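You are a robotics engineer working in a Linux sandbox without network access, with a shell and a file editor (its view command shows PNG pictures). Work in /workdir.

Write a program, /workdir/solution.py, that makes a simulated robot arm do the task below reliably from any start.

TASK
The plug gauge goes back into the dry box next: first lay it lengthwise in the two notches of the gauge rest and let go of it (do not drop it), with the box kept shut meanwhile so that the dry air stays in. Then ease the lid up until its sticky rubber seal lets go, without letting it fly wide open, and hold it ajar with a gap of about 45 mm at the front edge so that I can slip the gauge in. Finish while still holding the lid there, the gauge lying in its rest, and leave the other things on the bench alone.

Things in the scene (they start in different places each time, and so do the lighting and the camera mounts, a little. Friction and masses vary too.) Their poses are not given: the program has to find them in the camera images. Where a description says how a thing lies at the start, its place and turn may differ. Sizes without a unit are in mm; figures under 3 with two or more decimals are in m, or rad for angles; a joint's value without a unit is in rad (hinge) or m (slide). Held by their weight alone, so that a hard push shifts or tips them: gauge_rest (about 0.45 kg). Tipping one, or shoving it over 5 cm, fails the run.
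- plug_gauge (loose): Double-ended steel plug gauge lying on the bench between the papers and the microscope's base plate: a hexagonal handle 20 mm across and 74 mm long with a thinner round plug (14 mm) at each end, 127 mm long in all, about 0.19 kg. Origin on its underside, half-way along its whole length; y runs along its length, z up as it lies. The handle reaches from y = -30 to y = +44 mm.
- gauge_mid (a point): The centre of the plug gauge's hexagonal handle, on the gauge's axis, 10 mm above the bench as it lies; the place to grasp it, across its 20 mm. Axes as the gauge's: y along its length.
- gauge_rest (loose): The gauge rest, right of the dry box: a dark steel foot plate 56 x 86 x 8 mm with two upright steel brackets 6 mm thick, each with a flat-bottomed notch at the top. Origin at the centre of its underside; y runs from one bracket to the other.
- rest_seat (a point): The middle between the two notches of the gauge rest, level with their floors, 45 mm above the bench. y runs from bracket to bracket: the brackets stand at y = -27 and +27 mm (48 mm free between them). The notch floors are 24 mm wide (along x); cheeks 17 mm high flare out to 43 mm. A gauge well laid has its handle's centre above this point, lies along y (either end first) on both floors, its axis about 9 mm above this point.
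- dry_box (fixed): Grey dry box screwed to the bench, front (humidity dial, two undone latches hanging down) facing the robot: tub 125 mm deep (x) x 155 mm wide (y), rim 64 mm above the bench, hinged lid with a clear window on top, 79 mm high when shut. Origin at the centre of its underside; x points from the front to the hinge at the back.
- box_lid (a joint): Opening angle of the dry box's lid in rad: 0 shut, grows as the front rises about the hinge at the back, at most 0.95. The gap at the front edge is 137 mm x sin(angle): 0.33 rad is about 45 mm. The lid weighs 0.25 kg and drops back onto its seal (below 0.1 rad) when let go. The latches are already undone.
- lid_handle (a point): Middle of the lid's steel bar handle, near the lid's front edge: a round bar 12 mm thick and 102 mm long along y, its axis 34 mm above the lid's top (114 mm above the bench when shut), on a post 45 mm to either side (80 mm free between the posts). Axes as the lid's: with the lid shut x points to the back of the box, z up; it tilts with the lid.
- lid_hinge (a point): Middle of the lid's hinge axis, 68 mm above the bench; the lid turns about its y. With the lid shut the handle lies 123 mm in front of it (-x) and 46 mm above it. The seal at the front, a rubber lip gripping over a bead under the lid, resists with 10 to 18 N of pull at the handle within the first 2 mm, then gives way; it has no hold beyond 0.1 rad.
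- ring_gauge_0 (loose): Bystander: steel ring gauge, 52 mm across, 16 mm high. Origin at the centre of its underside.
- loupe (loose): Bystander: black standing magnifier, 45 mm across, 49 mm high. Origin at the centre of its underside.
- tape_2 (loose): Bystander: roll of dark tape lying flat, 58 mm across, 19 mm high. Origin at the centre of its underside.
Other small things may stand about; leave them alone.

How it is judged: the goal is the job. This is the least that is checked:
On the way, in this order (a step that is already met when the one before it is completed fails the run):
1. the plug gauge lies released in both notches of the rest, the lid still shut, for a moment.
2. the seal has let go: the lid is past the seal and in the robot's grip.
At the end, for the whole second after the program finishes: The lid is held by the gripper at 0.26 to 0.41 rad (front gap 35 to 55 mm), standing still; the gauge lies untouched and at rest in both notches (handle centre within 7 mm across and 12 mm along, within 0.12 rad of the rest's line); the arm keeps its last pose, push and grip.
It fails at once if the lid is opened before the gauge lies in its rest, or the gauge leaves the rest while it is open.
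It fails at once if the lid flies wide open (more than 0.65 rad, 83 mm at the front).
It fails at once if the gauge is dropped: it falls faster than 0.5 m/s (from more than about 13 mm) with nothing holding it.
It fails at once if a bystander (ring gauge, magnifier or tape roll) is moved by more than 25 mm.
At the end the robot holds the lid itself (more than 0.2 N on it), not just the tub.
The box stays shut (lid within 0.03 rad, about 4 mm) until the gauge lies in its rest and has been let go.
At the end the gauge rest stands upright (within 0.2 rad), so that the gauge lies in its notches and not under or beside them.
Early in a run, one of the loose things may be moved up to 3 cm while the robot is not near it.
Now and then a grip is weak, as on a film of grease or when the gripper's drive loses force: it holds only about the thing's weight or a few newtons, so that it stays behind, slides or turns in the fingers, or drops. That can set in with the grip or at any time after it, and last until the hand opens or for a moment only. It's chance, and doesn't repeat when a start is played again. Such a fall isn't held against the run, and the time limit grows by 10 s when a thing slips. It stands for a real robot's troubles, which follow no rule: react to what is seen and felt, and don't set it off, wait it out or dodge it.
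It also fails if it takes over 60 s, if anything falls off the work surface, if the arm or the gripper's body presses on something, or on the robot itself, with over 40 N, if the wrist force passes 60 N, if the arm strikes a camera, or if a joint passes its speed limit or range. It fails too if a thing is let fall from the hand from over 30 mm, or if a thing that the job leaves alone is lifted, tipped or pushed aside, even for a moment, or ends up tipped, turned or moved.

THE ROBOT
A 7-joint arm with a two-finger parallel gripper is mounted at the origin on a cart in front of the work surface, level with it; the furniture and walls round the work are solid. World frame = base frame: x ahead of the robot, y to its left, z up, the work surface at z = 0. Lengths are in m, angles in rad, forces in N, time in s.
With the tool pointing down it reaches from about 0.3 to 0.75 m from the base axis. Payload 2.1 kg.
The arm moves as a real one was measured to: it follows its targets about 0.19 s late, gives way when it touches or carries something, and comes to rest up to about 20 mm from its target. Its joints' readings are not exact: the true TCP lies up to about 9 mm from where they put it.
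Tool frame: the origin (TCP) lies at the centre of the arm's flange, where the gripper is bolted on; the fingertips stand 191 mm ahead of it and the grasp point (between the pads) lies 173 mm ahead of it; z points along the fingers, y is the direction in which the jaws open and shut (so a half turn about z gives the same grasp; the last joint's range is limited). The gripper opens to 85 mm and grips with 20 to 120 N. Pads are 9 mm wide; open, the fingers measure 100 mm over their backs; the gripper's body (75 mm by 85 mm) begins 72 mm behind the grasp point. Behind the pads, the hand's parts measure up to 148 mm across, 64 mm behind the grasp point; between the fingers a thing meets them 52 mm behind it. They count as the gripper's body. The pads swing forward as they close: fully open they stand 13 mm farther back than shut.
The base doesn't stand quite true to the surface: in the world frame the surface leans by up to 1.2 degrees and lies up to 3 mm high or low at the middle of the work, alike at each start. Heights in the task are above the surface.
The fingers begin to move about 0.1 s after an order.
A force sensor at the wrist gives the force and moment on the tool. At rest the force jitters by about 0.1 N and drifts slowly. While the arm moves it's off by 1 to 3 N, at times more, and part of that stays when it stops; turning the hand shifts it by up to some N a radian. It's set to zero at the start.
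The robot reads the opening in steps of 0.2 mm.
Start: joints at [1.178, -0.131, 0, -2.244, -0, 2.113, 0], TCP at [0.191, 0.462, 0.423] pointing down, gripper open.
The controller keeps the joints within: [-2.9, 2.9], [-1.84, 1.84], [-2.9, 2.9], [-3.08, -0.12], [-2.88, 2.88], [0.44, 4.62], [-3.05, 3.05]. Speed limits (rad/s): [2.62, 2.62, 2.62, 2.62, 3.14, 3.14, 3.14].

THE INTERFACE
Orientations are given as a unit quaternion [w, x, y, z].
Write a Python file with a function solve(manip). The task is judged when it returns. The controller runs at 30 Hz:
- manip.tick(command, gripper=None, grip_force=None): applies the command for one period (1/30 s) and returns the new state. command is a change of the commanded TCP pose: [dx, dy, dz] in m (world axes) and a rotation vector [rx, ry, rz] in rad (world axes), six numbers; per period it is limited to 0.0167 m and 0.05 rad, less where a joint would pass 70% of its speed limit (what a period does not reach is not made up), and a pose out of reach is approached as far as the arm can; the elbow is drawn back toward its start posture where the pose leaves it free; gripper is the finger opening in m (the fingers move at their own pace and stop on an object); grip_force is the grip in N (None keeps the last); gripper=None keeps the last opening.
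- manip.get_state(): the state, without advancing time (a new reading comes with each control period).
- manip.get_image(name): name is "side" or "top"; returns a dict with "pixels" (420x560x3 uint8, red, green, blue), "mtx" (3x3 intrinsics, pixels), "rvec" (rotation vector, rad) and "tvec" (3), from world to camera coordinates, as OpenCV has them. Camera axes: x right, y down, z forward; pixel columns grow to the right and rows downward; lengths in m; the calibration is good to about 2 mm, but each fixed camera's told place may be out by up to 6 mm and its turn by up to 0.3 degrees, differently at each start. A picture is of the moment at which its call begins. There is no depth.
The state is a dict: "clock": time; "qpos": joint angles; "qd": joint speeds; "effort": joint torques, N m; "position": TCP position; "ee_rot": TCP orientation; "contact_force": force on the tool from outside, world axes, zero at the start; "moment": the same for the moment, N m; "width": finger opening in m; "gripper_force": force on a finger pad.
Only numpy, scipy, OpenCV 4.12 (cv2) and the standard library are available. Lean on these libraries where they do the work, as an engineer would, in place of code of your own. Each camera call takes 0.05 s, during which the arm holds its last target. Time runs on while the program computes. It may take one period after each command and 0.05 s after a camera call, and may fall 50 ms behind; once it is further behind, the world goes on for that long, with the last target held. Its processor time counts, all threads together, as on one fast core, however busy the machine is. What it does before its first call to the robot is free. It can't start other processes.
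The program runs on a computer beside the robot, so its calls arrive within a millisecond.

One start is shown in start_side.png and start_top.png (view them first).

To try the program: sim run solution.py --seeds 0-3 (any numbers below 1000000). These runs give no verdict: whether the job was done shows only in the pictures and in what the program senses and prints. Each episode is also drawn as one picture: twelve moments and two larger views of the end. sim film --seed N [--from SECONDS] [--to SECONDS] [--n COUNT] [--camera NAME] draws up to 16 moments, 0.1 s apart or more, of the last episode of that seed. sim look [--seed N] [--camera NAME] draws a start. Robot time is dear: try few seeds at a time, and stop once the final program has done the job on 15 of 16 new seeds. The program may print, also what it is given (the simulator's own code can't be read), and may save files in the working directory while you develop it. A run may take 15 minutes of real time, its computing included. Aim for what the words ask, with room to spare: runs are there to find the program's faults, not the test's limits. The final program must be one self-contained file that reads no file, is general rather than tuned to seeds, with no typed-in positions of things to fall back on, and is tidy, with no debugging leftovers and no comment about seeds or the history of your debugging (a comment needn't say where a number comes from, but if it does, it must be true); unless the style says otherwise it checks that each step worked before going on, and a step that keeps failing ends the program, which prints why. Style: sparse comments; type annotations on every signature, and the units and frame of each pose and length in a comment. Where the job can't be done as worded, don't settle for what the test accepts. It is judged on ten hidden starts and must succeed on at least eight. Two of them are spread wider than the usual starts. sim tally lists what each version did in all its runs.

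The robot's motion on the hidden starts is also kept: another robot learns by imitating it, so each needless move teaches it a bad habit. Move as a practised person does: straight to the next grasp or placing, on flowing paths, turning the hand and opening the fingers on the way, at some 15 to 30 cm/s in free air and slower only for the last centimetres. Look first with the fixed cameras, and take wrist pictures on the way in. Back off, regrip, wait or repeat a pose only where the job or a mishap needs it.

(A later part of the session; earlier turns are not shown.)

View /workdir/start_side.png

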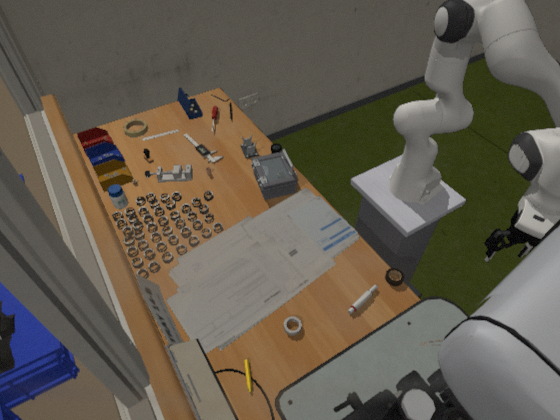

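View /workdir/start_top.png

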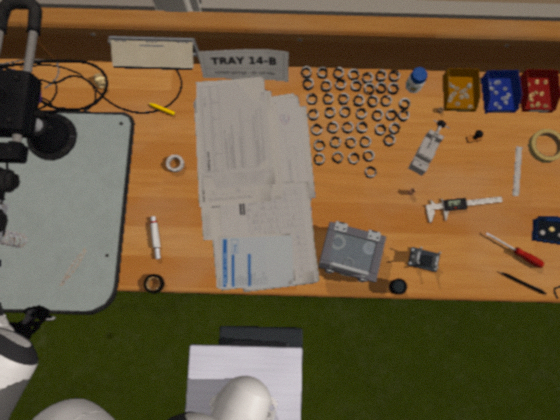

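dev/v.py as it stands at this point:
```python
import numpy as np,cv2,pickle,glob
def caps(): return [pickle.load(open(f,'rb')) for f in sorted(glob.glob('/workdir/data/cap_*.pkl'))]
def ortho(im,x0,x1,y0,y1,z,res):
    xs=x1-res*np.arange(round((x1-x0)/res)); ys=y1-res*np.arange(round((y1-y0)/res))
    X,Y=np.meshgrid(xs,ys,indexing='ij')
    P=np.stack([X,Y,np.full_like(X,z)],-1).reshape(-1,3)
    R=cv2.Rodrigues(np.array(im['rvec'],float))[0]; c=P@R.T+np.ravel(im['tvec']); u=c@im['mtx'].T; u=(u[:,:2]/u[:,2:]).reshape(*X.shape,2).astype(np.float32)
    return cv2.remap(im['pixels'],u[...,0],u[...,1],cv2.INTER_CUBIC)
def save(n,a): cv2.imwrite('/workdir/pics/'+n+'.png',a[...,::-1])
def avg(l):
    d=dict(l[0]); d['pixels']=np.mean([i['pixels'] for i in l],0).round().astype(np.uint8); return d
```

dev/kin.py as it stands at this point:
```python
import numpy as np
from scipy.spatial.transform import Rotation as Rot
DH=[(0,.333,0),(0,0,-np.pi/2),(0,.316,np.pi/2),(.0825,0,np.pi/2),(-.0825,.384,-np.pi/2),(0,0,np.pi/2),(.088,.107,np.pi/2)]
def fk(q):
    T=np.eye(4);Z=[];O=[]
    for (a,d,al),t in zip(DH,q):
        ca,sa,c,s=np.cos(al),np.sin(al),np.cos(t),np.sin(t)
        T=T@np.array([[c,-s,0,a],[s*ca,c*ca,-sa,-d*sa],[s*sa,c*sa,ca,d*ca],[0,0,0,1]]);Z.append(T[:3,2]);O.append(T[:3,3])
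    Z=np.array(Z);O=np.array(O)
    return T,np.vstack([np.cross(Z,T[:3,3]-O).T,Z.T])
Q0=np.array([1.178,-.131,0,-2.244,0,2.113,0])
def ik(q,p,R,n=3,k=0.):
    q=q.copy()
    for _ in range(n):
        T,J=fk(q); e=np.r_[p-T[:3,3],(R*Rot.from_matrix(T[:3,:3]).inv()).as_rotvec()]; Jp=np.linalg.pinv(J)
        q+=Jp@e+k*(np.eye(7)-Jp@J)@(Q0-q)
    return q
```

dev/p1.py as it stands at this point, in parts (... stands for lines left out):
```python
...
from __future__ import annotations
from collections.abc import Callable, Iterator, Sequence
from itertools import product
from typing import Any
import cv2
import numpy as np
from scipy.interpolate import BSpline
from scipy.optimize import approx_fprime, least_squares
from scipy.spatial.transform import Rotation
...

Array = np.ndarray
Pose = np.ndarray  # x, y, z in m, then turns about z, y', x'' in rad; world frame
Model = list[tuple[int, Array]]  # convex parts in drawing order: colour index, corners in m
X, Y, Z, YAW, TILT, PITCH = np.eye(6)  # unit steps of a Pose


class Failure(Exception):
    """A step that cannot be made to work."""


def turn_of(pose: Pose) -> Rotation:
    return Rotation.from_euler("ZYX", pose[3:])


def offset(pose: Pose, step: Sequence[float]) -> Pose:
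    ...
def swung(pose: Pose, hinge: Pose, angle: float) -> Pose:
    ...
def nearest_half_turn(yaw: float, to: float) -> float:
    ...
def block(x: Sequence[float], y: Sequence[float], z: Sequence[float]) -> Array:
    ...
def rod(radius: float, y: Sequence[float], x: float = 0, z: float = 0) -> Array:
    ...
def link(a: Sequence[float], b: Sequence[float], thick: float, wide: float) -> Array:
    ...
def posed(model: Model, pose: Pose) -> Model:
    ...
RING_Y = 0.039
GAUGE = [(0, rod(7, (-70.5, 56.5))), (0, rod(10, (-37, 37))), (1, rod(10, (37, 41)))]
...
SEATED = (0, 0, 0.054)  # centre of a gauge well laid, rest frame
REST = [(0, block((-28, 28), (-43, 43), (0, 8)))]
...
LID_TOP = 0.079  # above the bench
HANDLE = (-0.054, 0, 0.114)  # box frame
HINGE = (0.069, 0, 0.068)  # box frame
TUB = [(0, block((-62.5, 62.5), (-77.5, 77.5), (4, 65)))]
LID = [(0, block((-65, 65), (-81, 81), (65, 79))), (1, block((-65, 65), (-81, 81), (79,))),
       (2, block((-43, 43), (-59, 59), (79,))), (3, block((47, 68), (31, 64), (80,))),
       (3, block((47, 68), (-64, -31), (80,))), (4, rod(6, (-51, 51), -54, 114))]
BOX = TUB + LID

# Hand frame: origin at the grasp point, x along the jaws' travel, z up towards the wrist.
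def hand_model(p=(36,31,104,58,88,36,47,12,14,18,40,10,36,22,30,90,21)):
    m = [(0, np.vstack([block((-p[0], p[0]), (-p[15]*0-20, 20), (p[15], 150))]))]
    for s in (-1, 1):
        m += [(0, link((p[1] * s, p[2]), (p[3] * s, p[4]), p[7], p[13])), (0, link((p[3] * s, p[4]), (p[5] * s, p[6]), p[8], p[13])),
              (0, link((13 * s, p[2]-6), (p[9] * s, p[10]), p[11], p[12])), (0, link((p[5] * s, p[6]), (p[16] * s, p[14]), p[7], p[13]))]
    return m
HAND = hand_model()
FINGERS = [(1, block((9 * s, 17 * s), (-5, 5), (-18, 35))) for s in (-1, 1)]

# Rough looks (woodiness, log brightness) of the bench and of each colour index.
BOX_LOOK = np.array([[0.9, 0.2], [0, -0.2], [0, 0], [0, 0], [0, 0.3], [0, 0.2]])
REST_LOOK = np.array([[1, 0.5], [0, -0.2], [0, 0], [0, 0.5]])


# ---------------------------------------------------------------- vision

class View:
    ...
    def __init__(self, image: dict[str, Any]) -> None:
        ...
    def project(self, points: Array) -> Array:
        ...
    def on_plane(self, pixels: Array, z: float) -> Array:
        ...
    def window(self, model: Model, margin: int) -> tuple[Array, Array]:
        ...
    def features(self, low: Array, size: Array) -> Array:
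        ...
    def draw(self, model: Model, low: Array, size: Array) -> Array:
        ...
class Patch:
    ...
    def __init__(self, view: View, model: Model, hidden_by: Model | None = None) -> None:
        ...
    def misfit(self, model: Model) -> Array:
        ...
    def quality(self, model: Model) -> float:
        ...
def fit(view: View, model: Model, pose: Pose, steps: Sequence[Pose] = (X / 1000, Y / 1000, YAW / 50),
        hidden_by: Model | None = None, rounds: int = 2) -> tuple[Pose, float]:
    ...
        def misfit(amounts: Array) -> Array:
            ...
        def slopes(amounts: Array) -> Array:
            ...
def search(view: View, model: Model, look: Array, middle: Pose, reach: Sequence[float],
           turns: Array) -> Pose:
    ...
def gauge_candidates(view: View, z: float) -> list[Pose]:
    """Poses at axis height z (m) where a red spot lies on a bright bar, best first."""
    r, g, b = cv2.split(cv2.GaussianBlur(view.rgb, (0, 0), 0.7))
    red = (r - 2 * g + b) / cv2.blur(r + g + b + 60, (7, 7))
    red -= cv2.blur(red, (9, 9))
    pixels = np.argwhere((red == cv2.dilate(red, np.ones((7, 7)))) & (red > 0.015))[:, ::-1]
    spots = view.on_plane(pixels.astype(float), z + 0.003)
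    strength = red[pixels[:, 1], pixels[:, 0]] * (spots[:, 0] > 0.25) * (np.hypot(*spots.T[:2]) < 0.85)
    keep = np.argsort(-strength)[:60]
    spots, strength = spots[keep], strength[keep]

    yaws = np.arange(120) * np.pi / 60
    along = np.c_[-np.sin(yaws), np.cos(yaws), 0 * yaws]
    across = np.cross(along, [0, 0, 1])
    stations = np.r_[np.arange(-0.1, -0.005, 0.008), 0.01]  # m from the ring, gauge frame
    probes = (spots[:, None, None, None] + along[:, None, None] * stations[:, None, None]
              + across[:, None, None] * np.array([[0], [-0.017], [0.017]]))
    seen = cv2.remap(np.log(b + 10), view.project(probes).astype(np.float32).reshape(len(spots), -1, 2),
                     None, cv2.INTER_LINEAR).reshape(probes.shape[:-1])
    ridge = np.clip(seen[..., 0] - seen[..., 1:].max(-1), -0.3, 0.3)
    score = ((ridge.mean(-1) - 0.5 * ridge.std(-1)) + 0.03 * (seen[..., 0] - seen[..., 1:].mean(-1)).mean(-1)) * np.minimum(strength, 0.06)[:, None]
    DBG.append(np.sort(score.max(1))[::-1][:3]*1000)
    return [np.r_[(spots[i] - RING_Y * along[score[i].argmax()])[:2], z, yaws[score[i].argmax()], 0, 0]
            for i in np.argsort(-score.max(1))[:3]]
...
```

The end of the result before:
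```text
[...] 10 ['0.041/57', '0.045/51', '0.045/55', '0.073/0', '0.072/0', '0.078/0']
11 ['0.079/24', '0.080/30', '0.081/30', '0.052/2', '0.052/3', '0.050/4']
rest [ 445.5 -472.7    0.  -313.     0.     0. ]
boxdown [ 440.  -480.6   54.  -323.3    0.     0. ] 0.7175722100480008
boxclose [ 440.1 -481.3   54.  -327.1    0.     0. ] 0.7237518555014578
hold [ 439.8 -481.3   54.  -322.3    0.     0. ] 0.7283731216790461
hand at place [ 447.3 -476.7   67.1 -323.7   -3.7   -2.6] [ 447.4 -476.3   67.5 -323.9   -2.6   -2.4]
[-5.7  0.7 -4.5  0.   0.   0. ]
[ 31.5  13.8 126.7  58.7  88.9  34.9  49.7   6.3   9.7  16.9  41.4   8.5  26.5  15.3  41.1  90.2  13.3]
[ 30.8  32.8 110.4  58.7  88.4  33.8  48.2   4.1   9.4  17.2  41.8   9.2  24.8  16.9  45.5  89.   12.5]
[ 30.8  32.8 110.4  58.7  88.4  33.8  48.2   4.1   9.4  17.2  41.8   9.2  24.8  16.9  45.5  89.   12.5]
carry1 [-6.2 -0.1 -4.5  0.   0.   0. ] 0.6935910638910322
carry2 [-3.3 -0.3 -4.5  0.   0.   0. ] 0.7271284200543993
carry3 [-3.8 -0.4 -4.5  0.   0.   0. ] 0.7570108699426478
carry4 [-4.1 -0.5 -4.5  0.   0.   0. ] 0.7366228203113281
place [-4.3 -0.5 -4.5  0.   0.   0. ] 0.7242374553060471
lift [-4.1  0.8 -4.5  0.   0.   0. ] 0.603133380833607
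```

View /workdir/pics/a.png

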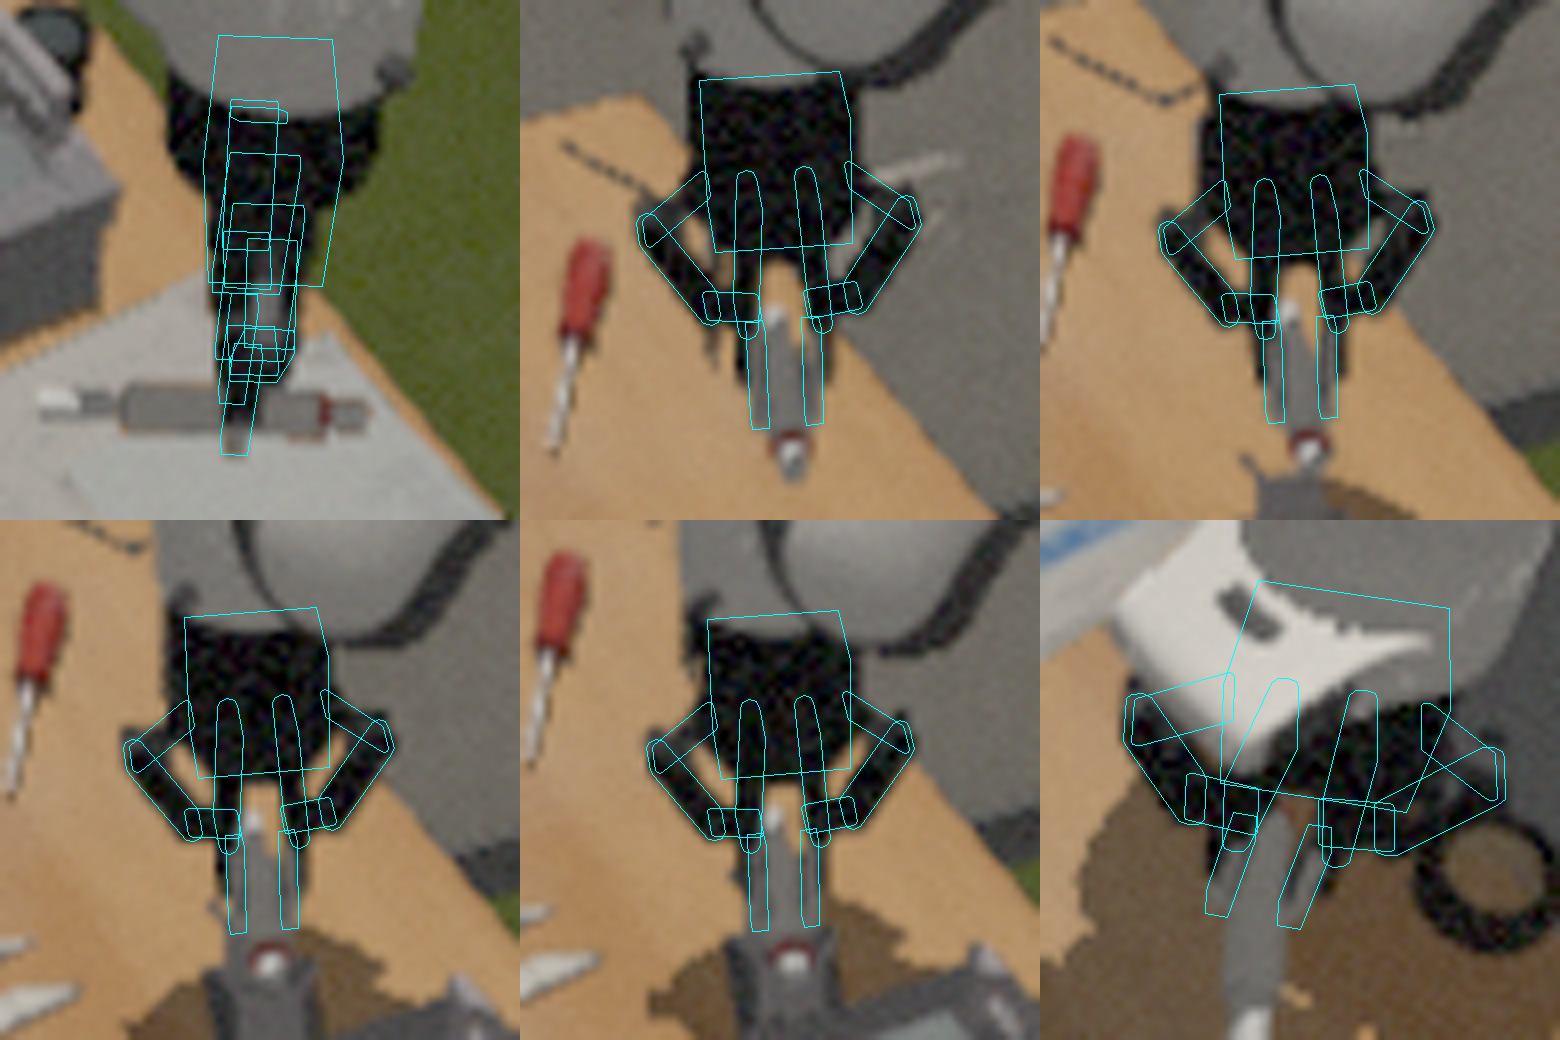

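```bash
cd /workdir/dev; python3 - <<'E'
s=open('p1.py').read()
a=s.index('def hand_model'); b=s.index('# Rough looks')
s=s[:a]+'''HAND = [(0, rod(35, (120, 165))[:, [0, 2, 1]]), (0, block((-30, 30), (-17, 17), (86, 120)))]
for _s in (-1, 1):
    HAND += [(1, block((9 * _s, 16 * _s), (-5, 5), (-18, 38))),
             (0, block((16 * _s, 19 * _s), (-5, 5), (10, 42))),
             (0, link((32 * _s, 109), (58.5 * _s, 88.5), 6, 16)),
             (0, link((58.5 * _s, 88.5), (34 * _s, 48), 9.5, 16)),
             (0, link((13 * _s, 104), (17 * _s, 42), 9, 25)),
             (0, link((34 * _s, 48), (14 * _s, 45), 5, 16))]
WRIST = [(0, rod(55, (165, 260))[:, [0, 2, 1]])]

'''+s[b:]
s=s.replace('[:60]','[:120]').replace("    DBG.append(np.sort(score.max(1))[::-1][:3]*1000)\n","").replace("DBG=[]\n","")
s=s.replace("    score = ((ridge.mean(-1) - 0.5 * ridge.std(-1)) + 0.03 * (seen[..., 0] - seen[..., 1:].mean(-1)).mean(-1)) * np.minimum(strength, 0.06)[:, None]",
"""    contrast = (seen[..., 0] - seen[..., 1:].mean(-1)).mean(-1)
    score = (ridge.mean(-1) - 0.5 * ridge.std(-1) + 0.03 * contrast) * np.minimum(strength, 0.06)[:, None]""")
s=s.replace('''class Failure(Exception):
    """A step that cannot be made to work."""''','''class Mishap(Exception):
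    """A step did not work."""''')
open('p1.py','w').write(s)
E
cat > p2.py <<'E'


# ---------------------------------------------------------------- motion

PERIOD = 1 / 30  # s
SPEED, CREEP, ACCELERATION = 0.28, 0.035, 0.7  # m/s, m/s, m/s^2
TURN_RADIUS = 0.23  # m of path that a turn of 1 rad counts as
FLANGE = (0, 0, 0.173)  # hand frame
TOOL_IN_HAND = Rotation.from_euler("ZX", [-np.pi / 2, np.pi])
# Modified Denavit-Hartenberg table of the arm: a (m), d (m), alpha (quarter turns).
LINKS = [(0, 0.333, 0), (0, 0, -1), (0, 0.316, 1), (0.0825, 0, 1),
         (-0.0825, 0.384, -1), (0, 0, 1), (0.088, 0.107, 1)]
STICTION = np.array([4, 7, 4, 8, 12, 18, 12]) / 1000  # rad that each joint trails its target


def jacobian(joints: Array) -> Array:
    """Flange twist (m, rad, world axes) per joint turn (rad)."""
    origin, turn, origins, axes = np.zeros(3), Rotation.identity(), [], []
    for (a, d, quarters), angle in zip(LINKS, joints):
        origin = origin + turn.apply([a, 0, 0])
        turn = turn * Rotation.from_euler("XZ", [quarters * np.pi / 2, angle])
        axes.append(turn.apply([0, 0, 1]))
        origin = origin + d * axes[-1]
        origins.append(origin)
    return np.vstack([np.cross(axes, origin - np.array(origins)).T, np.transpose(axes)])


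def twist(start: Pose, end: Pose) -> Array:
    """Flange shift (m) and rotation vector (rad), world axes, between two hand poses."""
    return np.r_[(offset(end, FLANGE) - offset(start, FLANGE))[:3],
                 (turn_of(end) * turn_of(start).inv()).as_rotvec()]


def at_height(pose: Pose, z: float) -> Pose:
    """The pose raised or lowered to z (m, world frame)."""
    return pose + (z - pose[2]) * Z


def timed_path(corners: list[Pose], creep: float) -> tuple[Array, Array]:
    """Times (s) and poses along a spline that rounds the corners; slow over the last creep (m)."""
    degree = min(3, len(corners) - 1)
    knots = np.r_[[0] * degree, np.linspace(0, 1, len(corners) - degree + 1), [1] * degree]
    poses = BSpline(knots, np.array(corners), degree)(np.linspace(0, 1, 240))
    steps = np.diff(poses, axis=0)
    lengths = 1e-7 + np.maximum(np.linalg.norm(steps[:, :3], axis=1),
                                TURN_RADIUS * np.linalg.norm(steps[:, 3:], axis=1))
    done = np.r_[0, np.cumsum(lengths)]
    bend = np.linalg.norm(np.diff(steps[:, :3] / lengths[:, None], axis=0), axis=1) / lengths[1:]
    limit = np.r_[0, np.minimum(SPEED, np.sqrt(ACCELERATION / (bend + 1e-6))), 0]
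    limit = np.where(done[-1] - done < creep, np.minimum(limit, CREEP), limit)
    speed = np.sqrt((limit ** 2 + 2 * ACCELERATION * abs(done[:, None] - done)).min(1))
    return np.r_[0, np.cumsum(2 * lengths / (speed[1:] + speed[:-1]))], poses


class Arm:
    """Steers the hand frame; its poses are in the world frame as the joints read it."""

    def __init__(self, manip: Any) -> None:
        self.manip = manip
        self.target = np.pi * YAW
        self.forces: list[Array] = []
        self.read(manip.get_state())
        self.target = self.pose.copy()
        self.expected, self.rate = self.pose.copy(), np.zeros(6)  # an ideal arm that only lags
        self.trim = np.zeros(6)  # learnt Pose offset that makes the real arm keep up with it
        self.slack = np.zeros(7)  # rad, joint lead that takes up the stiction
        self.sent = (np.array(self.state["position"]), turn_of(self.pose))
        self.nudge = np.zeros(6)  # Pose correction for the path in progress
        self.opening, self.grip = 0.085, 40.0  # m, N

    def read(self, state: dict[str, Any]) -> None:
        self.state, self.clock, self.width = state, state["clock"], state["width"]
        turn = Rotation.from_quat(state["ee_rot"], scalar_first=True) * TOOL_IN_HAND.inv()
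        self.pose = np.r_[state["position"] - turn.apply(FLANGE), turn.as_euler("ZYX")]
        self.pose[3] += 2 * np.pi * round((self.target[3] - self.pose[3]) / (2 * np.pi))
        self.force = np.array(state["contact_force"])
        self.forces = self.forces[-13:] + [self.force]

    def look(self, name: str) -> View:
        return View(self.manip.get_image(name))

    def usual_force(self) -> Array:
        """The force (N, world axes) of a moment ago."""
        return np.median(self.forces[:10], axis=0)

    def new_force(self) -> Array:
        """Force (N, world axes) that has just set in."""
        return np.mean(self.forces[-2:], axis=0) - self.usual_force()

    def step(self, target: Pose, learn: Array | float = 1.0) -> None:
        """One period towards a pose; learn (a factor or 6x6 projector) selects what is trimmed."""
        slopes = jacobian(self.state["qpos"])
        self.slack = np.clip(self.slack + 4 * np.linalg.pinv(slopes) @ twist(self.target, target),
                             -STICTION, STICTION)
        wanted, lead = target + self.trim, slopes @ self.slack
        shift = offset(wanted, FLANGE)[:3] + lead[:3] - self.sent[0]
        turn = (Rotation.from_rotvec(lead[3:]) * turn_of(wanted) * self.sent[1].inv()).as_rotvec()
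        share = 1 / max(1, np.linalg.norm(shift) / 0.016, np.linalg.norm(turn) / 0.049)
        self.sent = (self.sent[0] + share * shift, Rotation.from_rotvec(share * turn) * self.sent[1])

        state = self.manip.tick(share * np.r_[shift, turn], self.opening, self.grip)
        for left in np.arange(state["clock"] - self.clock, 1e-3, -PERIOD / 4):
            goal = target if left < PERIOD + 1e-3 else self.target
            self.rate += PERIOD / 4 * (goal - self.expected - 0.185 * self.rate) / 0.018
            self.expected += PERIOD / 4 * self.rate
        self.target = target
        self.read(state)
        pace = np.linalg.norm(self.rate * [1, 1, 1, 0.15, 0.15, 0.15])
        gain = 3.0 * PERIOD / (1 + (pace / 0.1) ** 2)
        self.trim = np.clip(self.trim + gain * np.dot(learn, self.expected - self.pose),
                            -0.03 * np.r_[1, 1, 1, 2, 2, 2], 0.03 * np.r_[1, 1, 1, 2, 2, 2])

    def restart_from(self, pose: Pose) -> None:
        """Drop what is left of a move, so that the next one starts from the pose."""
        self.target, self.expected, self.rate = pose.copy(), pose.copy(), np.zeros(6)

    def travel(self, corners: list[Pose], creep: float = 0.0, learn: Array | float = 1.0) -> Iterator[float]:
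        """Follow a path through to its last pose, yielding the time left (s) after each period."""
        times, poses = timed_path([self.target, *corners], creep)
        self.nudge, eased = np.zeros(6), np.zeros((2, 6))
        self.clock = self.manip.get_state()["clock"]
        start, now = self.clock, 0.0
        while now < times[-1] or abs(eased[1] - self.nudge)[:3].max() > 0.001:
            now = min(self.clock - start + PERIOD, now + 3 * PERIOD)
            start = self.clock + PERIOD - now
            eased += 0.25 * (np.array([self.nudge, eased[0]]) - eased)
            self.step(np.array([np.interp(now, times, axis) for axis in poses.T]) + eased[1], learn)
            if np.linalg.norm(self.new_force()) > 15:
                self.restart_from(self.pose)
                raise Mishap("the hand ran into something")
            yield times[-1] - now

    def move(self, corners: list[Pose]) -> None:
        for _ in self.travel(corners):
            pass

    def wait_for(self, done: Callable[[], bool], limit: float, learn: Array | float = 0.0) -> bool:
        """Hold the target until something is so, at most for a limit (s)."""
        end = self.clock + limit
        while not done():
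            if self.clock > end:
                return False
            self.step(self.target, learn)
        return True

    def is_still(self) -> bool:
        return bool(abs(self.state["qd"]).max() < 0.02 and np.linalg.norm(self.rate[:3]) < 0.005)

    def touched(self) -> bool:
        """Whether a slow descent has just met something."""
        return bool(np.linalg.norm(self.rate[:3]) < 1.6 * CREEP and self.new_force()[2] > 2.2)

    def close(self, grip: float) -> None:
        """Close the fingers with a grip (N) until they stop."""
        self.opening, self.grip = 0.0, grip
        widths = [self.width]
        while len(widths) < 30 and not (len(widths) > 6 and widths[-3] - self.width < 0.0005):
            self.step(self.target, 0.0)
            widths.append(self.width)

    def release(self, opening: float) -> None:
        """Open to an opening (m) and return once the fingers are clear."""
        clear = min(self.width + 0.008, opening - 0.002)
        self.opening = opening
        self.wait_for(lambda: self.width > clear, 0.8)


# ---------------------------------------------------------------- the job

ATTEMPTS = 4
GAUGE_OPENING, HANDLE_OPENING = 0.054, 0.046  # m
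TIP_OPEN, TIP_SHUT = 0.014, 0.018  # m below the grasp point, at GAUGE_OPENING and on the gauge
AXIS_HEIGHT = 0.010  # m, of the gauge over what it lies on
SAG = 0.005  # m that the gauge's weight lowers the hand
OVER_BOX = 0.165  # m above the bench, for the grasp point
BITE = 0.004  # m that the grasp point goes below the handle's axis
AJAR = 0.335  # rad
SLIDE = (X / 1000, Y / 1000)


class Job:
    """Poses of things are in the world frame as the side camera sees it, the bench at z = 0.

    Adding `to_arm` gives the same pose as the arm's joints read it.
    """

    def __init__(self, manip: Any) -> None:
        self.arm = Arm(manip)
        self.to_arm = np.zeros(6)
        self.top_to_side = np.zeros(6)  # how far apart the cameras see the same thing
        self.held = np.zeros(6)  # the gauge's Pose in the hand frame
        self.box = self.rest = self.gauge = self.free_spot = np.zeros(6)

    # Looking

    def survey(self) -> None:
        top, side = self.arm.look("top"), self.arm.look("side")
        box = search(top, BOX, BOX_LOOK, 0.5 * X - 0.1 * Y, (0.2, 0.5), np.arange(-0.8, 0.81, 0.1))
        box, quality = fit(top, BOX, box)
        if quality < 0.6:
            raise Mishap("the dry box is not to be seen")
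        self.top_to_side = (fit(side, BOX, box, rounds=3)[0] - box) * (X + Y)
        self.box = box + self.top_to_side
        self.rest = search(top, REST, REST_LOOK, box * (X + Y) - 0.25 * Y, (0.17, 0.13),
                           np.arange(-1.5, 1.6, 0.15)) + self.top_to_side
        if not self.refit_rest(top, side):
            raise Mishap("the gauge rest is not to be seen")
        self.find_gauge(top, side)
        self.free_spot = self.gauge
        self.to_arm = -0.6 * self.top_to_side

    def refit_rest(self, top: View, side: View, hidden_by: Model | None = None) -> bool:
        rest, quality = fit(top, REST, self.rest - self.top_to_side, hidden_by=hidden_by)
        if quality < 0.7:
            return False
        rest = rest + self.top_to_side
        seen = fit(side, REST, rest, SLIDE, posed(BOX, self.box) + (hidden_by or []), rounds=1)[0]
        self.rest = rest + 0.7 * np.clip(seen - rest, -0.005, 0.005)
        return True

    def axis_height(self, view: View, gauge: Pose, shift: Pose) -> Pose:
        """A gauge seen as if on the bench, lifted along its sight line onto the lid or the rest."""
        pixel = view.project(gauge[:3])
        for base, z, reach in ((self.box, LID_TOP + AXIS_HEIGHT, (0.066, 0.082)),
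                               (self.rest, SEATED[2], (0.014, 0.03))):
            raised = np.r_[view.on_plane(pixel, z), gauge[3:]]
            if np.all(abs(self.within(base, raised + shift)[:2]) < reach):
                return raised
        return gauge

    @staticmethod
    def within(frame: Pose, pose: Pose) -> Array:
        """Where a pose lies in a frame (m)."""
        return turn_of(frame).inv().apply((pose - frame)[:3])

    def find_gauge(self, top: View, side: View) -> None:
        best = 0.0
        for view, other, shift in ((side, top, 0 * Z), (top, side, self.top_to_side)):
            for guess in gauge_candidates(view, AXIS_HEIGHT):
                gauge, quality = fit(view, GAUGE, self.axis_height(view, guess, shift))
                gauge = gauge + shift
                second, support = fit(other, GAUGE, gauge - (self.top_to_side - shift))
                second = second + (self.top_to_side - shift)
                agreed = support > 0.5 and np.linalg.norm((second - gauge)[:3]) < 0.015
                if quality + agreed * support > best:
                    best, self.gauge = quality + agreed * support, gauge
                if best > 1.3:
                    return
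        if best < 0.6:
            raise Mishap("the gauge is not to be seen")

    def sight_hand(self, side: View, reading: Pose) -> tuple[Pose, float]:
        guess = reading - self.to_arm
        return fit(side, HAND, guess, SLIDE, posed(WRIST, guess))

    def sight_held_gauge(self, side: View, hand: Pose) -> float:
        """Update the gauge's place in the hand; returns the fit's quality."""
        turn = turn_of(hand)
        guess = offset(hand, self.held[:3]) + self.held * YAW
        fingers = posed(HAND + WRIST, hand)
        pitches = np.arange(-1.5, 1.51, 0.15)
        scores = [Patch(side, drawn, fingers).quality(drawn) - 0.05 * abs(pitch - self.held[5])
                  for pitch in pitches for drawn in [posed(GAUGE, at_pitch(guess, pitch))]]
        steps = (np.r_[turn.apply([0, 0.001, 0]), 0, 0, 0], Z / 1000, PITCH / 50)
        gauge, quality = fit(side, GAUGE, at_pitch(guess, pitches[np.argmax(scores)]), steps, fingers)
        print("held", self.within(hand, gauge).round(4), gauge[5].round(3), round(quality, 2), np.round(scores, 2))
        if quality > 0.4:
            self.held[1] = self.within(hand, gauge)[1]
        return quality

    def is_seated(self, gauge: Pose) -> bool:
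        across, along, up = self.within(offset(self.rest, SEATED), gauge)
        askew = nearest_half_turn(gauge[3] - self.rest[3], 0)
        print("seated?", np.round([across, along, up, askew], 4))
        return bool(abs(across) < 0.007 and abs(along) < 0.009 and abs(up) < 0.01 and abs(askew) < 0.11)

    def lid_angle(self, side: View, hand: Pose) -> float:
        """The lid's opening (rad) as the side camera sees it."""
        angles = np.arange(0, 0.6, 0.025)
        boxes = [posed(TUB, self.box) + posed(LID, swung(self.box, offset(self.box, HINGE), angle))
                 for angle in angles]
        patch = Patch(side, boxes[0] + boxes[len(boxes) // 2] + boxes[-1], posed(HAND + WRIST, hand))
        costs = [np.sum(patch.misfit(box) ** 2) for box in boxes]
        print("lid", np.round(costs))
        return float(angles[np.argmin(costs)])

    # The gauge

    def watch_gauge(self, goal: Pose) -> Iterator[None]:
        """On the way in, follow the gauge if it has been moved."""
        arm, first = self.arm, self.gauge
        for distance in (0.22, 0.07):
            while np.linalg.norm((arm.pose - goal - arm.nudge)[:2]) > distance:
                yield
            side = arm.look("side")
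            guesses = [g for g in gauge_candidates(side, first[2]) if np.linalg.norm((g - first)[:2]) < 0.05]
            yield
            if guesses and np.linalg.norm((guesses[0] - self.gauge)[:2]) > 0.007:
                gauge, quality = fit(side, GAUGE, guesses[0])
                print("gauge moved", arm.clock, (gauge - first).round(3), quality)
                if quality > 0.6:
                    self.gauge = gauge
                    arm.nudge = (gauge - first) * (X + Y) + nearest_half_turn(gauge[3] - first[3], 0) * YAW

    def pick(self) -> None:
        arm = self.arm
        support = self.gauge[2] - AXIS_HEIGHT
        in_rest = abs(self.gauge[2] - SEATED[2]) < 0.005
        goal = at_height(self.gauge, support + TIP_OPEN) + self.to_arm
        goal[3] = nearest_half_turn(goal[3], np.arctan2(goal[1], goal[0]) + 1.3)
        middle = (arm.target + goal) / 2
        arm.opening = GAUGE_OPENING
        corners = [at_height(middle, max(middle[2], goal[2] + 0.15, min(arm.target[2], 0.19))),
                   goal + 0.13 * Z, goal + 0.07 * Z]
        if in_rest:
            arm.move(corners + [goal + 0.005 * Z])
            arm.wait_for(arm.is_still, 0.5, 1.0)
        else:
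            watcher = self.watch_gauge(goal)
            for _ in arm.travel(corners + [goal - 0.02 * Z], creep=0.036):
                next(watcher, None)
                if arm.touched():
                    break
            else:
                raise Mishap("the fingers found nothing for the gauge to lie on")
            floor = arm.pose[2] - TIP_OPEN - support
            print("touch", arm.clock, arm.pose.round(4), floor, arm.target - arm.pose)
            arm.restart_from(at_height(arm.target, arm.pose[2]))
            if floor > 0.018:
                raise Mishap("a finger came down on something")
            self.to_arm[2] = floor
            arm.move([arm.target + (TIP_SHUT - TIP_OPEN + 0.002) * Z])
        arm.close(50)
        print("closed", arm.clock, arm.pose.round(4), arm.width)
        if not 0.013 < arm.width < 0.026:
            raise Mishap("the fingers did not close on the gauge's handle")
        flipped = np.cos(self.gauge[3] - arm.pose[3]) < 0
        self.held = (self.gauge + self.to_arm - arm.pose) * Z + np.pi * flipped * YAW

    def placing_pose(self) -> Pose:
        """The hand's pose, as the joints read it, that lays the held gauge in the rest."""
        hand = offset(self.rest, SEATED) + self.to_arm
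        hand[3] = nearest_half_turn(hand[3], 0)
        return offset(hand, -self.held[:3])

    def watch_carry(self, goal: Pose) -> Iterator[None]:
        """On the way, see how the gauge sits in the hand, and where the hand and the rest truly are."""
        arm = self.arm

        def to_go() -> float:
            return float(np.linalg.norm((arm.pose - goal - arm.nudge)[:2]))

        start = arm.pose
        while arm.pose[2] < start[2] + 0.04:
            yield
        eye = None
        if to_go() > 0.3:
            while to_go() > 0.3 and (arm.pose[3] > 1.3 or np.linalg.norm((arm.pose - start)[:2]) < 0.1):
                yield
            reading, side = arm.pose, arm.look("side")
            hand, quality = self.sight_hand(side, reading)
            print("hand", arm.clock, reading.round(3), (reading - hand).round(4), quality)
            yield
            self.sight_held_gauge(side, hand)
            yield
        while to_go() > 0.42:
            yield
        if to_go() > 0.25:
            top = arm.look("top")
            rest = search(top, REST, REST_LOOK, self.rest - self.top_to_side, (0.04, 0.04),
                          np.arange(-0.45, 0.46, 0.15)) + self.top_to_side
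            yield
            print("rest", arm.clock, (rest - self.rest).round(4))
            if np.linalg.norm((rest - self.rest)[:2]) > 0.006 or abs(rest[3] - self.rest[3]) > 0.12:
                known, self.rest = self.rest, rest
                if not self.refit_rest(top, arm.look("side")):
                    self.rest = known
            arm.nudge = self.placing_pose() - goal
        for height in (0.09, 0.05):
            while to_go() > 0.06 or arm.pose[2] > goal[2] + height:
                yield
            reading, side = arm.pose, arm.look("side")
            hand, quality = self.sight_hand(side, reading)
            print("hand", arm.clock, reading.round(3), (reading - hand).round(4), quality)
            if quality > 0.5:
                self.to_arm = reading - hand
            arm.nudge = self.placing_pose() - goal
            yield

    def carry(self) -> None:
        """Take the gauge over the box and lower it until it touches the rest."""
        arm = self.arm
        start, goal = arm.target, self.placing_pose()
        high = OVER_BOX + self.to_arm[2]
        corners = [start + 0.05 * Z]
        if np.linalg.norm((goal - start)[:2]) > 0.3:
            corners += [at_height(start + share * (goal - start), z) for share, z in
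                        ((0.04, max(start[2] + 0.09, 0.11)), (0.45, high), (0.75, high + 0.01))]
        elif np.linalg.norm((goal - start)[:2]) > 0.03:
            corners += [at_height(start, high + 0.02)]
        if len(corners) > 1:
            corners += [at_height(goal, high + 0.01)]
        arm.trim += SAG * Z
        watcher = self.watch_carry(goal)
        try:
            for _ in arm.travel(corners + [goal + 0.06 * Z, goal + 0.03 * Z, goal - 0.015 * Z], creep=0.037):
                if arm.width < 0.011:
                    raise Mishap("the gauge slipped out of the fingers")
                if arm.rate[2] < 0 and arm.pose[2] < goal[2] + 0.025 and arm.touched():
                    return
                next(watcher, None)
            raise Mishap("the gauge did not meet the rest")
        finally:
            arm.trim -= SAG * Z

    def seat(self) -> None:
        """Let the notches guide the gauge down onto their floors, then let go."""
        arm = self.arm
        free, lowest = arm.usual_force(), self.placing_pose()[2]
        print("seat", arm.clock, (arm.pose - self.placing_pose()).round(4), arm.new_force().round(1))
        across = turn_of(self.rest).apply([1, 0, 0])
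        arm.grip = 20
        end = arm.clock + 2.5
        while arm.pose[2] > lowest + 0.006 or (arm.force - free)[2] < 1.5:
            if arm.clock > end or arm.pose[2] < lowest - 0.015:
                raise Mishap("the gauge does not go into the notches")
            push = arm.force - free
            step = np.clip(0.0003 * push @ across, -0.0007, 0.0007) * across
            arm.step(arm.target + np.r_[step, 0, 0, 0] - np.clip(0.0003 * (6 - push[2]), -0.001, 0.0007) * Z, 0.0)
        self.to_arm[2] += 0.7 * (arm.pose[2] - lowest)
        arm.release(HANDLE_OPENING)
        self.gauge = offset(self.rest, SEATED)
        self.gauge[3] = arm.pose[3] + self.held[3]
        arm.restart_from(at_height(arm.target, arm.pose[2]))

    def put_down(self) -> None:
        """Lay a badly held gauge back on the bench."""
        arm = self.arm
        goal = at_height(self.free_spot, TIP_SHUT) + self.to_arm
        goal[3] = nearest_half_turn(goal[3], np.arctan2(goal[1], goal[0]) + 1.3)
        arm.move([at_height(arm.target, 0.22), at_height(goal, 0.22), at_height(goal, 0.1)])
        arm.wait_for(arm.is_still, 0.5, 1.0)
        arm.grip, free = 20, arm.force
        while arm.force[2] - free[2] < 7 and arm.target[2] > goal[2] - 0.02:
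            arm.step(arm.target - CREEP * PERIOD * Z, 0.0)
        arm.release(GAUGE_OPENING)
        arm.restart_from(arm.pose)

    def look_again(self) -> None:
        """Draw the hand out of the cameras' way and find the gauge and the rest anew."""
        arm = self.arm
        if arm.opening == 0 and arm.width > 0.011 and arm.pose[2] > self.to_arm[2] + 0.04:
            self.put_down()
        arm.opening = max(HANDLE_OPENING, arm.opening)
        bearing = np.arctan2(arm.pose[1], arm.pose[0])
        bearing += 0.4 if bearing < 0.2 else -0.4
        aside = np.array([0.36 * np.cos(bearing), 0.36 * np.sin(bearing), 0.24, arm.target[3], 0, 0])
        arm.move([at_height(arm.target, max(arm.target[2], 0.2)), aside])
        arm.wait_for(arm.is_still, 0.4, 1.0)
        top, side = arm.look("top"), arm.look("side")
        self.find_gauge(top, side)
        self.refit_rest(top, side, posed(GAUGE, self.gauge))
        print("again", arm.clock, self.gauge.round(4), self.rest.round(4))

    # The lid

    def reach_handle(self, angle: float, check_gauge: bool) -> None:
        """Bring the open fingers round the handle of the lid standing at an angle (rad)."""
        arm = self.arm
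        goal = swung(offset(self.box, HANDLE) - BITE * Z, offset(self.box, HINGE), angle) + self.to_arm
        arm.opening = HANDLE_OPENING
        high = OVER_BOX + self.to_arm[2]
        corners = [goal + 0.03 * Z, goal]
        if np.linalg.norm((goal - arm.target)[:2]) > 0.03:
            corners = [at_height(arm.target, max(z, arm.target[2])) for z in (high - 0.05, high + 0.015)] + [at_height(goal, high + 0.015)] + corners
        looks = [0.135, 0.16] if check_gauge else []
        for _ in arm.travel(corners, creep=0.006):
            if looks and arm.pose[2] > looks[0]:
                looks.pop(0)
                side = arm.look("side")
                gauge, quality = fit(side, GAUGE, self.gauge, hidden_by=posed(HAND, arm.pose - self.to_arm) + posed(BOX, self.box))
                self.is_seated(gauge), print(arm.clock, quality)
            if arm.new_force()[2] > 6:
                arm.restart_from(arm.pose)
                raise Mishap("a finger came down on the handle")
        arm.wait_for(lambda: np.linalg.norm((arm.pose - goal)[:3]) < 0.003, 0.5, 1.0)
        print("handle", arm.clock, (arm.pose - goal).round(4))
        side = arm.look("side")
        gauge, quality = fit(side, GAUGE, self.gauge, hidden_by=posed(HAND + WRIST, arm.pose - self.to_arm) + posed(BOX, self.box))
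        self.is_seated(gauge), print(arm.clock, quality)

    def check_handle_held(self) -> None:
        if not 0.005 < self.arm.width < 0.016:
            raise Mishap("the handle is not between the fingers")

    def swing_lid(self, grasp: Pose, hinge: Pose, start: float, end: float) -> None:
        """Turn the hand about the hinge from one angle to another (rad, counted from the grasp)."""
        arm = self.arm
        way = (swung(grasp, hinge, end) - swung(grasp, hinge, start)) * (X + Y + Z)
        along = np.outer(way, way) / (way @ way)
        duration = 0.5 + 2.6 * abs(end - start)
        for share in np.linspace(0, 1, round(duration / PERIOD)):
            arm.step(swung(grasp, hinge, start + (end - start) * share * share * (3 - 2 * share)), along)
            self.check_handle_held()
        arm.wait_for(lambda: abs((arm.pose - arm.target) @ way) < 0.0015 * np.linalg.norm(way), 1.0, along)
        arm.wait_for(arm.is_still, 0.6)

    def open_lid(self, angle: float) -> None:
        arm = self.arm
        free = arm.force
        arm.close(60)
        self.check_handle_held()
        arm.restart_from(arm.pose)
        grasp = arm.pose
        hinge = offset(np.r_[grasp[:3], self.box[3], angle, 0], np.subtract(HINGE, HANDLE) + (0, 0, BITE))
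        way = (swung(grasp, hinge, 0.01) - grasp) * (X + Y + Z)
        lever = np.linalg.norm(way) / 0.01
        way /= np.linalg.norm(way)
        while (arm.pose - grasp) @ way < 0.005:
            if np.linalg.norm(arm.force - free) > 32 or (arm.target - grasp) @ way > 0.06:
                arm.restart_from(arm.pose)
                raise Mishap("the seal does not let go")
            arm.step(arm.target + 0.04 * PERIOD * way, 0.0)
            self.check_handle_held()
        risen = (arm.pose - grasp) @ way / lever
        print("seal", arm.clock, risen, (arm.target - arm.pose) @ way)
        arm.restart_from(swung(grasp, hinge, risen + 0.04))
        arm.trim += 0.004 * way
        self.swing_lid(grasp, hinge, risen + 0.04, AJAR - angle)
        print("ajar", arm.clock, (arm.pose - grasp).round(4), (arm.pose - arm.target).round(4), (arm.force - free).round(1))
        print(self.lid_angle(arm.look("side"), arm.pose - self.to_arm))

    # The whole

    def run(self) -> None:
        self.survey()
        print("survey", self.arm.manip.get_state()["clock"], self.box.round(4), self.rest.round(4), self.gauge.round(4), self.top_to_side.round(4))
        for attempt in range(ATTEMPTS):
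            try:
                self.pick()
                self.carry()
                self.seat()
                break
            except Mishap as mishap:
                print(self.arm.clock, mishap)
                self.look_again()
        else:
            raise Mishap("no")
        angle = 0.0
        for attempt in range(ATTEMPTS):
            try:
                self.reach_handle(angle, attempt == 0)
                self.open_lid(angle)
                return
            except Mishap as mishap:
                print(self.arm.clock, mishap)
                self.arm.restart_from(self.arm.pose)
                self.arm.release(HANDLE_OPENING)


def at_pitch(pose: Pose, pitch: float) -> Pose:
    return pose + (pitch - pose[5]) * PITCH


def solve(manip: Any) -> None:
    try:
        Job(manip).run()
    except Mishap as mishap:
        print(f"Stopped: {mishap}.")
E
cat p1.py p2.py > ../solution.py
cat > rec.py <<'E'
import sys,pickle,time,numpy as np
sys.dont_write_bytecode=True
sys.path.insert(0,'/workdir')
import solution as S
np.set_printoptions(suppress=True,linewidth=200)
class Proxy:
    def __init__(s,m): s.m=m; s.log=[]; s.ims=[]; s.job=None
    def get_state(s): return s.m.get_state()
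    def get_image(s,n):
        st=s.m.get_state(); im=s.m.get_image(n); j=s.job
        s.ims.append((sys._getframe(2).f_code.co_name,n,st,im,{k:v.copy() for k,v in vars(j).items() if isinstance(v,np.ndarray)})); return im
    def tick(s,c,g=None,f=None):
        st=s.m.tick(c,g,f); a=s.job.arm; fr=sys._getframe(1)
        while fr.f_back and not isinstance(fr.f_locals.get('self'),S.Job): fr=fr.f_back
        s.log.append(dict(st,c=c,tag=fr.f_code.co_name,target=a.target.copy(),expected=a.expected.copy(),pose=a.pose.copy(),trim=a.trim.copy())); return st
def solve(m):
    p=Proxy(m); p.job=S.Job(p)
    try:
        p.job.run()
    except S.Mishap as e: print('Stopped',e)
    finally:
        print('end',m.get_state()['clock'])
        for _ in range(15): p.tick(np.zeros(6))
        (lambda:(lambda:(p.get_image('side'),p.get_image('top')))())()
        pickle.dump((p.log,p.ims),open('/workdir/data/rec_%d.pkl'%time.time_ns(),'wb'))
E
cat > fake.py <<'E'
# kinematic stand-in with recorded start pictures: only to catch exceptions and view paths
import sys;sys.path.insert(0,'/workdir')
from v import *; from kin import *; import solution as S
np.set_printoptions(suppress=True,linewidth=200)
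class M:
    def __init__(s,d):
        s.d=d;s.t=0;s.q=Q0.copy();T=fk(s.q)[0];s.p=T[:3,3].copy();s.R=Rot.from_matrix(T[:3,:3]);s.qc=s.q.copy();s.v=np.zeros(7);s.w=.085;s.f=np.zeros(3);s.held=False;s.L=[]
    def get_state(s):
        T=fk(s.q)[0];return dict(clock=s.t,qpos=s.q.copy(),qd=s.v.copy(),position=T[:3,3],ee_rot=Rot.from_matrix(T[:3,:3]).as_quat(scalar_first=True),contact_force=s.f,width=s.w)
    def adv(s,n):
        for _ in range(n):
            vn=s.v+(s.qc-s.q-.185*s.v)/.018/120; fr=np.array([5,10,5,11,18,25,16])*1e-3/.018/120
            s.v=np.sign(vn)*np.maximum(abs(vn)-fr,0);s.q=s.q+s.v/120;s.t+=1/120
    def get_image(s,n): s.adv(6);return s.d[n][0]
    def tick(s,c,g,f):
        s.p=s.p+c[:3];s.R=Rot.from_rotvec(c[3:])*s.R;s.qc=ik(s.qc,s.p,s.R,2,.02);s.adv(4)
        T=fk(s.q)[0];p=T[:3,3]+T[:3,2]*.173
        lo=.018 if (p[1]>0 or s.held) else .009
        s.w=np.clip(g,max(s.w-.005,lo),s.w+.005); s.held=s.w==.018
        z=.016 if p[1]>0 else (.066 if s.held else -1)
        s.f=np.array([0,0,5.*(p[2]<z)]);s.L.append(np.r_[s.t,p,s.q]);return s.get_state()
if __name__=='__main__':
    m=M(caps()[int(sys.argv[1])]);S.Job(m).run();L=np.array(m.L);print(np.c_[L[1:,:4],np.linalg.norm(np.diff(L[:,1:4],axis=0),axis=1)/np.diff(L[:,0]),L[1:,10]][::6].round(3))
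E
python3 fake.py 0
python3 - <<'E'
import sys;sys.path.insert(0,'/workdir')
from v import *;import solution as S
w=S.View(caps()[0]['side'][0])
for z in(.3,.4,.5,.6,.7):print(z,w.on_plane(np.array([[442.,340],[500,285],[470,400]]),z).round(2)[:,:2].tolist())
E
```

```text
survey 0.09999999999999999 [ 0.4299 -0.2502  0.      0.2273  0.      0.    ] [ 0.4028 -0.472   0.     -0.0811  0.      0.    ] [0.5328 0.217  0.01   0.3634 0.     0.    ] [ 0.0028 -0.0103  0.      0.      0.      0.    ]
touch 3.299999999999991 [ 0.5345  0.2241  0.0154  0.3591 -0.0048  0.0014] 0.0014397808211699791 [-0.00343153 -0.0008849  -0.00741952  0.00428655  0.00482701 -0.0014174 ]
closed 3.8333333333333224 [ 0.5393  0.2249  0.026   0.3676 -0.0193 -0.0133] 0.018
hand 4.833333333333363 [ 0.516  0.119  0.127  0.314 -0.014  0.003] [-0.002  -0.0084  0.0014  0.      0.      0.    ] 0.24739893569969928
held [ 0.0001  0.0007 -0.0103] -0.133 0.82 [ 0.56 -0.07 -0.95  0.35  0.7   0.77  0.74  0.67  0.68  0.81  0.83  0.71  0.63  0.63  0.63  0.45  0.54  0.37  0.5   0.72  0.67]
rest 5.566666666666733 [-0.  0.  0. -0.  0.  0.]
hand 7.033333333333473 [ 0.399 -0.462  0.156 -0.079  0.004 -0.005] [0.0139 0.0047 0.0014 0.     0.     0.    ] 0.7732490560366835
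hand 7.283333333333485 [ 0.396 -0.466  0.117 -0.086  0.013  0.014] [0.0219 0.0036 0.0014 0.     0.     0.    ] 0.7040476981600425
seat 8.233333333333507 [ 0.0004 -0.0003 -0.0052  0.0036 -0.0007 -0.0009] [0.  0.  2.5]
seated? [-0.017  -0.0035  0.     -0.042 ]
9.00000000000013 0.8070017972018674
seated? [-0.0067  0.0061  0.     -0.1087]
9.150000000000121 0.6929019554840626
handle 10.266666666666724 [-0.0001  0.0005  0.0024 -0.0025 -0.0009 -0.0012]
seated? [-0.0091  0.0094  0.     -0.1952]
10.266666666666724 0.7176709708802225
seal 10.98333333333335 0.03958046388684525 0.008188960201236712
ajar 12.416666666666602 [ 0.0214  0.0053  0.0375  0.0059  0.33   -0.0038] [ 0.0013  0.0006 -0.0006  0.0059 -0.005  -0.0038] [0. 0. 0.]
lid [ 73.  75.  78.  82.  86.  91.  93.  95.  98. 100. 102. 104. 106. 109. 111. 114. 116. 120. 122. 125. 127. 129. 131. 132.]
0.0
[[ 0.167  0.191  0.462  0.25   0.002  0.   ]
 [ 0.367  0.195  0.459  0.248  0.048  0.017]
 [ 0.567  0.211  0.448  0.242  0.146  0.094]
 [ 0.767  0.241  0.427  0.231  0.213  0.236]
 [ 0.967  0.277  0.403  0.222  0.224  0.401]
 [ 1.167  0.312  0.378  0.21   0.223  0.565]
 [ 1.367  0.346  0.352  0.197  0.225  0.723]
 [ 1.617  0.384  0.323  0.182  0.196  0.897]
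 [ 1.817  0.419  0.299  0.17   0.24   1.05 ]
 [ 2.017  0.458  0.273  0.155  0.241  1.211]
 [ 2.267  0.498  0.245  0.131  0.204  1.37 ]
 [ 2.467  0.519  0.23   0.095  0.244  1.428]
 [ 2.667  0.523  0.223  0.049  0.205  1.416]
 [ 2.867  0.524  0.219  0.023  0.075  1.389]
 [ 3.067  0.529  0.22   0.018  0.037  1.365]
 [ 3.267  0.534  0.224  0.016  0.027  1.343]
 [ 3.467  0.536  0.225  0.018  0.034  1.334]
 [ 3.667  0.539  0.225  0.024  0.026  1.334]
 [ 3.867  0.539  0.225  0.026  0.011  1.334]
 [ 4.067  0.537  0.225  0.032  0.052  1.334]
 [ 4.267  0.533  0.222  0.053  0.146  1.344]
 [ 4.467  0.528  0.204  0.085  0.215  1.367]
 [ 4.667  0.522  0.163  0.112  0.268  1.372]
 [ 4.917  0.512  0.099  0.132  0.26   1.372]
 [ 5.117  0.502  0.046  0.143  0.299  1.372]
 [ 5.317  0.488 -0.012  0.152  0.297  1.361]
 [ 5.567  0.474 -0.08   0.161  0.261  1.306]
 [ 5.767  0.462 -0.132  0.165  0.287  1.234]
 [ 5.967  0.451 -0.191  0.171  0.3    1.136]
 [ 6.167  0.44  -0.248  0.174  0.286  1.022]
 [ 6.367  0.429 -0.303  0.176  0.282  0.892]
 [ 6.567  0.419 -0.359  0.177  0.28   0.754]
 [ 6.767  0.408 -0.413  0.175  0.266  0.632]
 [ 6.967  0.401 -0.455  0.164  0.177  0.549]
 [ 7.217  0.395 -0.466  0.127  0.168  0.5  ]
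 [ 7.467  0.403 -0.466  0.095  0.1    0.481]
 [ 7.667  0.413 -0.466  0.084  0.063  0.481]
 [ 7.867  0.421 -0.468  0.077  0.043  0.481]
 [ 8.067  0.424 -0.469  0.071  0.036  0.481]
 [ 8.267  0.425 -0.469  0.064  0.04   0.481]
 [ 8.467  0.425 -0.469  0.06   0.008  0.481]
 [ 8.667  0.426 -0.471  0.073  0.12   0.493]
 [ 8.867  0.428 -0.467  0.112  0.223  0.523]
 [ 9.117  0.426 -0.447  0.157  0.183  0.564]
 [ 9.367  0.415 -0.387  0.174  0.309  0.634]
 [ 9.567  0.406 -0.324  0.171  0.311  0.738]
 [ 9.767  0.4   -0.277  0.155  0.208  0.805]
 [ 9.967  0.398 -0.259  0.131  0.12   0.789]
 [10.167  0.398 -0.258  0.114  0.061  0.752]
 [10.417  0.4   -0.257  0.108  0.012  0.73 ]
 [10.617  0.4   -0.257  0.107  0.001  0.729]
 [10.817  0.401 -0.256  0.108  0.014  0.732]
 [11.017  0.404 -0.255  0.113  0.034  0.748]
 [11.217  0.407 -0.256  0.12   0.033  0.788]
 [11.417  0.409 -0.255  0.124  0.02   0.82 ]
 [11.617  0.411 -0.254  0.128  0.026  0.843]
 [11.817  0.414 -0.254  0.134  0.036  0.86 ]
 [12.017  0.418 -0.253  0.139  0.034  0.87 ]
 [12.217  0.42  -0.253  0.144  0.017  0.874]
 [12.417  0.422 -0.252  0.145  0.008  0.874]]
0.3 [[0.5, 0.53], [0.29, 0.5], [0.55, 0.64]]
0.4 [[0.56, 0.54], [0.38, 0.52], [0.6, 0.64]]
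0.5 [[0.63, 0.56], [0.46, 0.54], [0.66, 0.64]]
0.6 [[0.69, 0.58], [0.55, 0.56], [0.71, 0.65]]
0.7 [[0.75, 0.6], [0.64, 0.58], [0.77, 0.65]]
```

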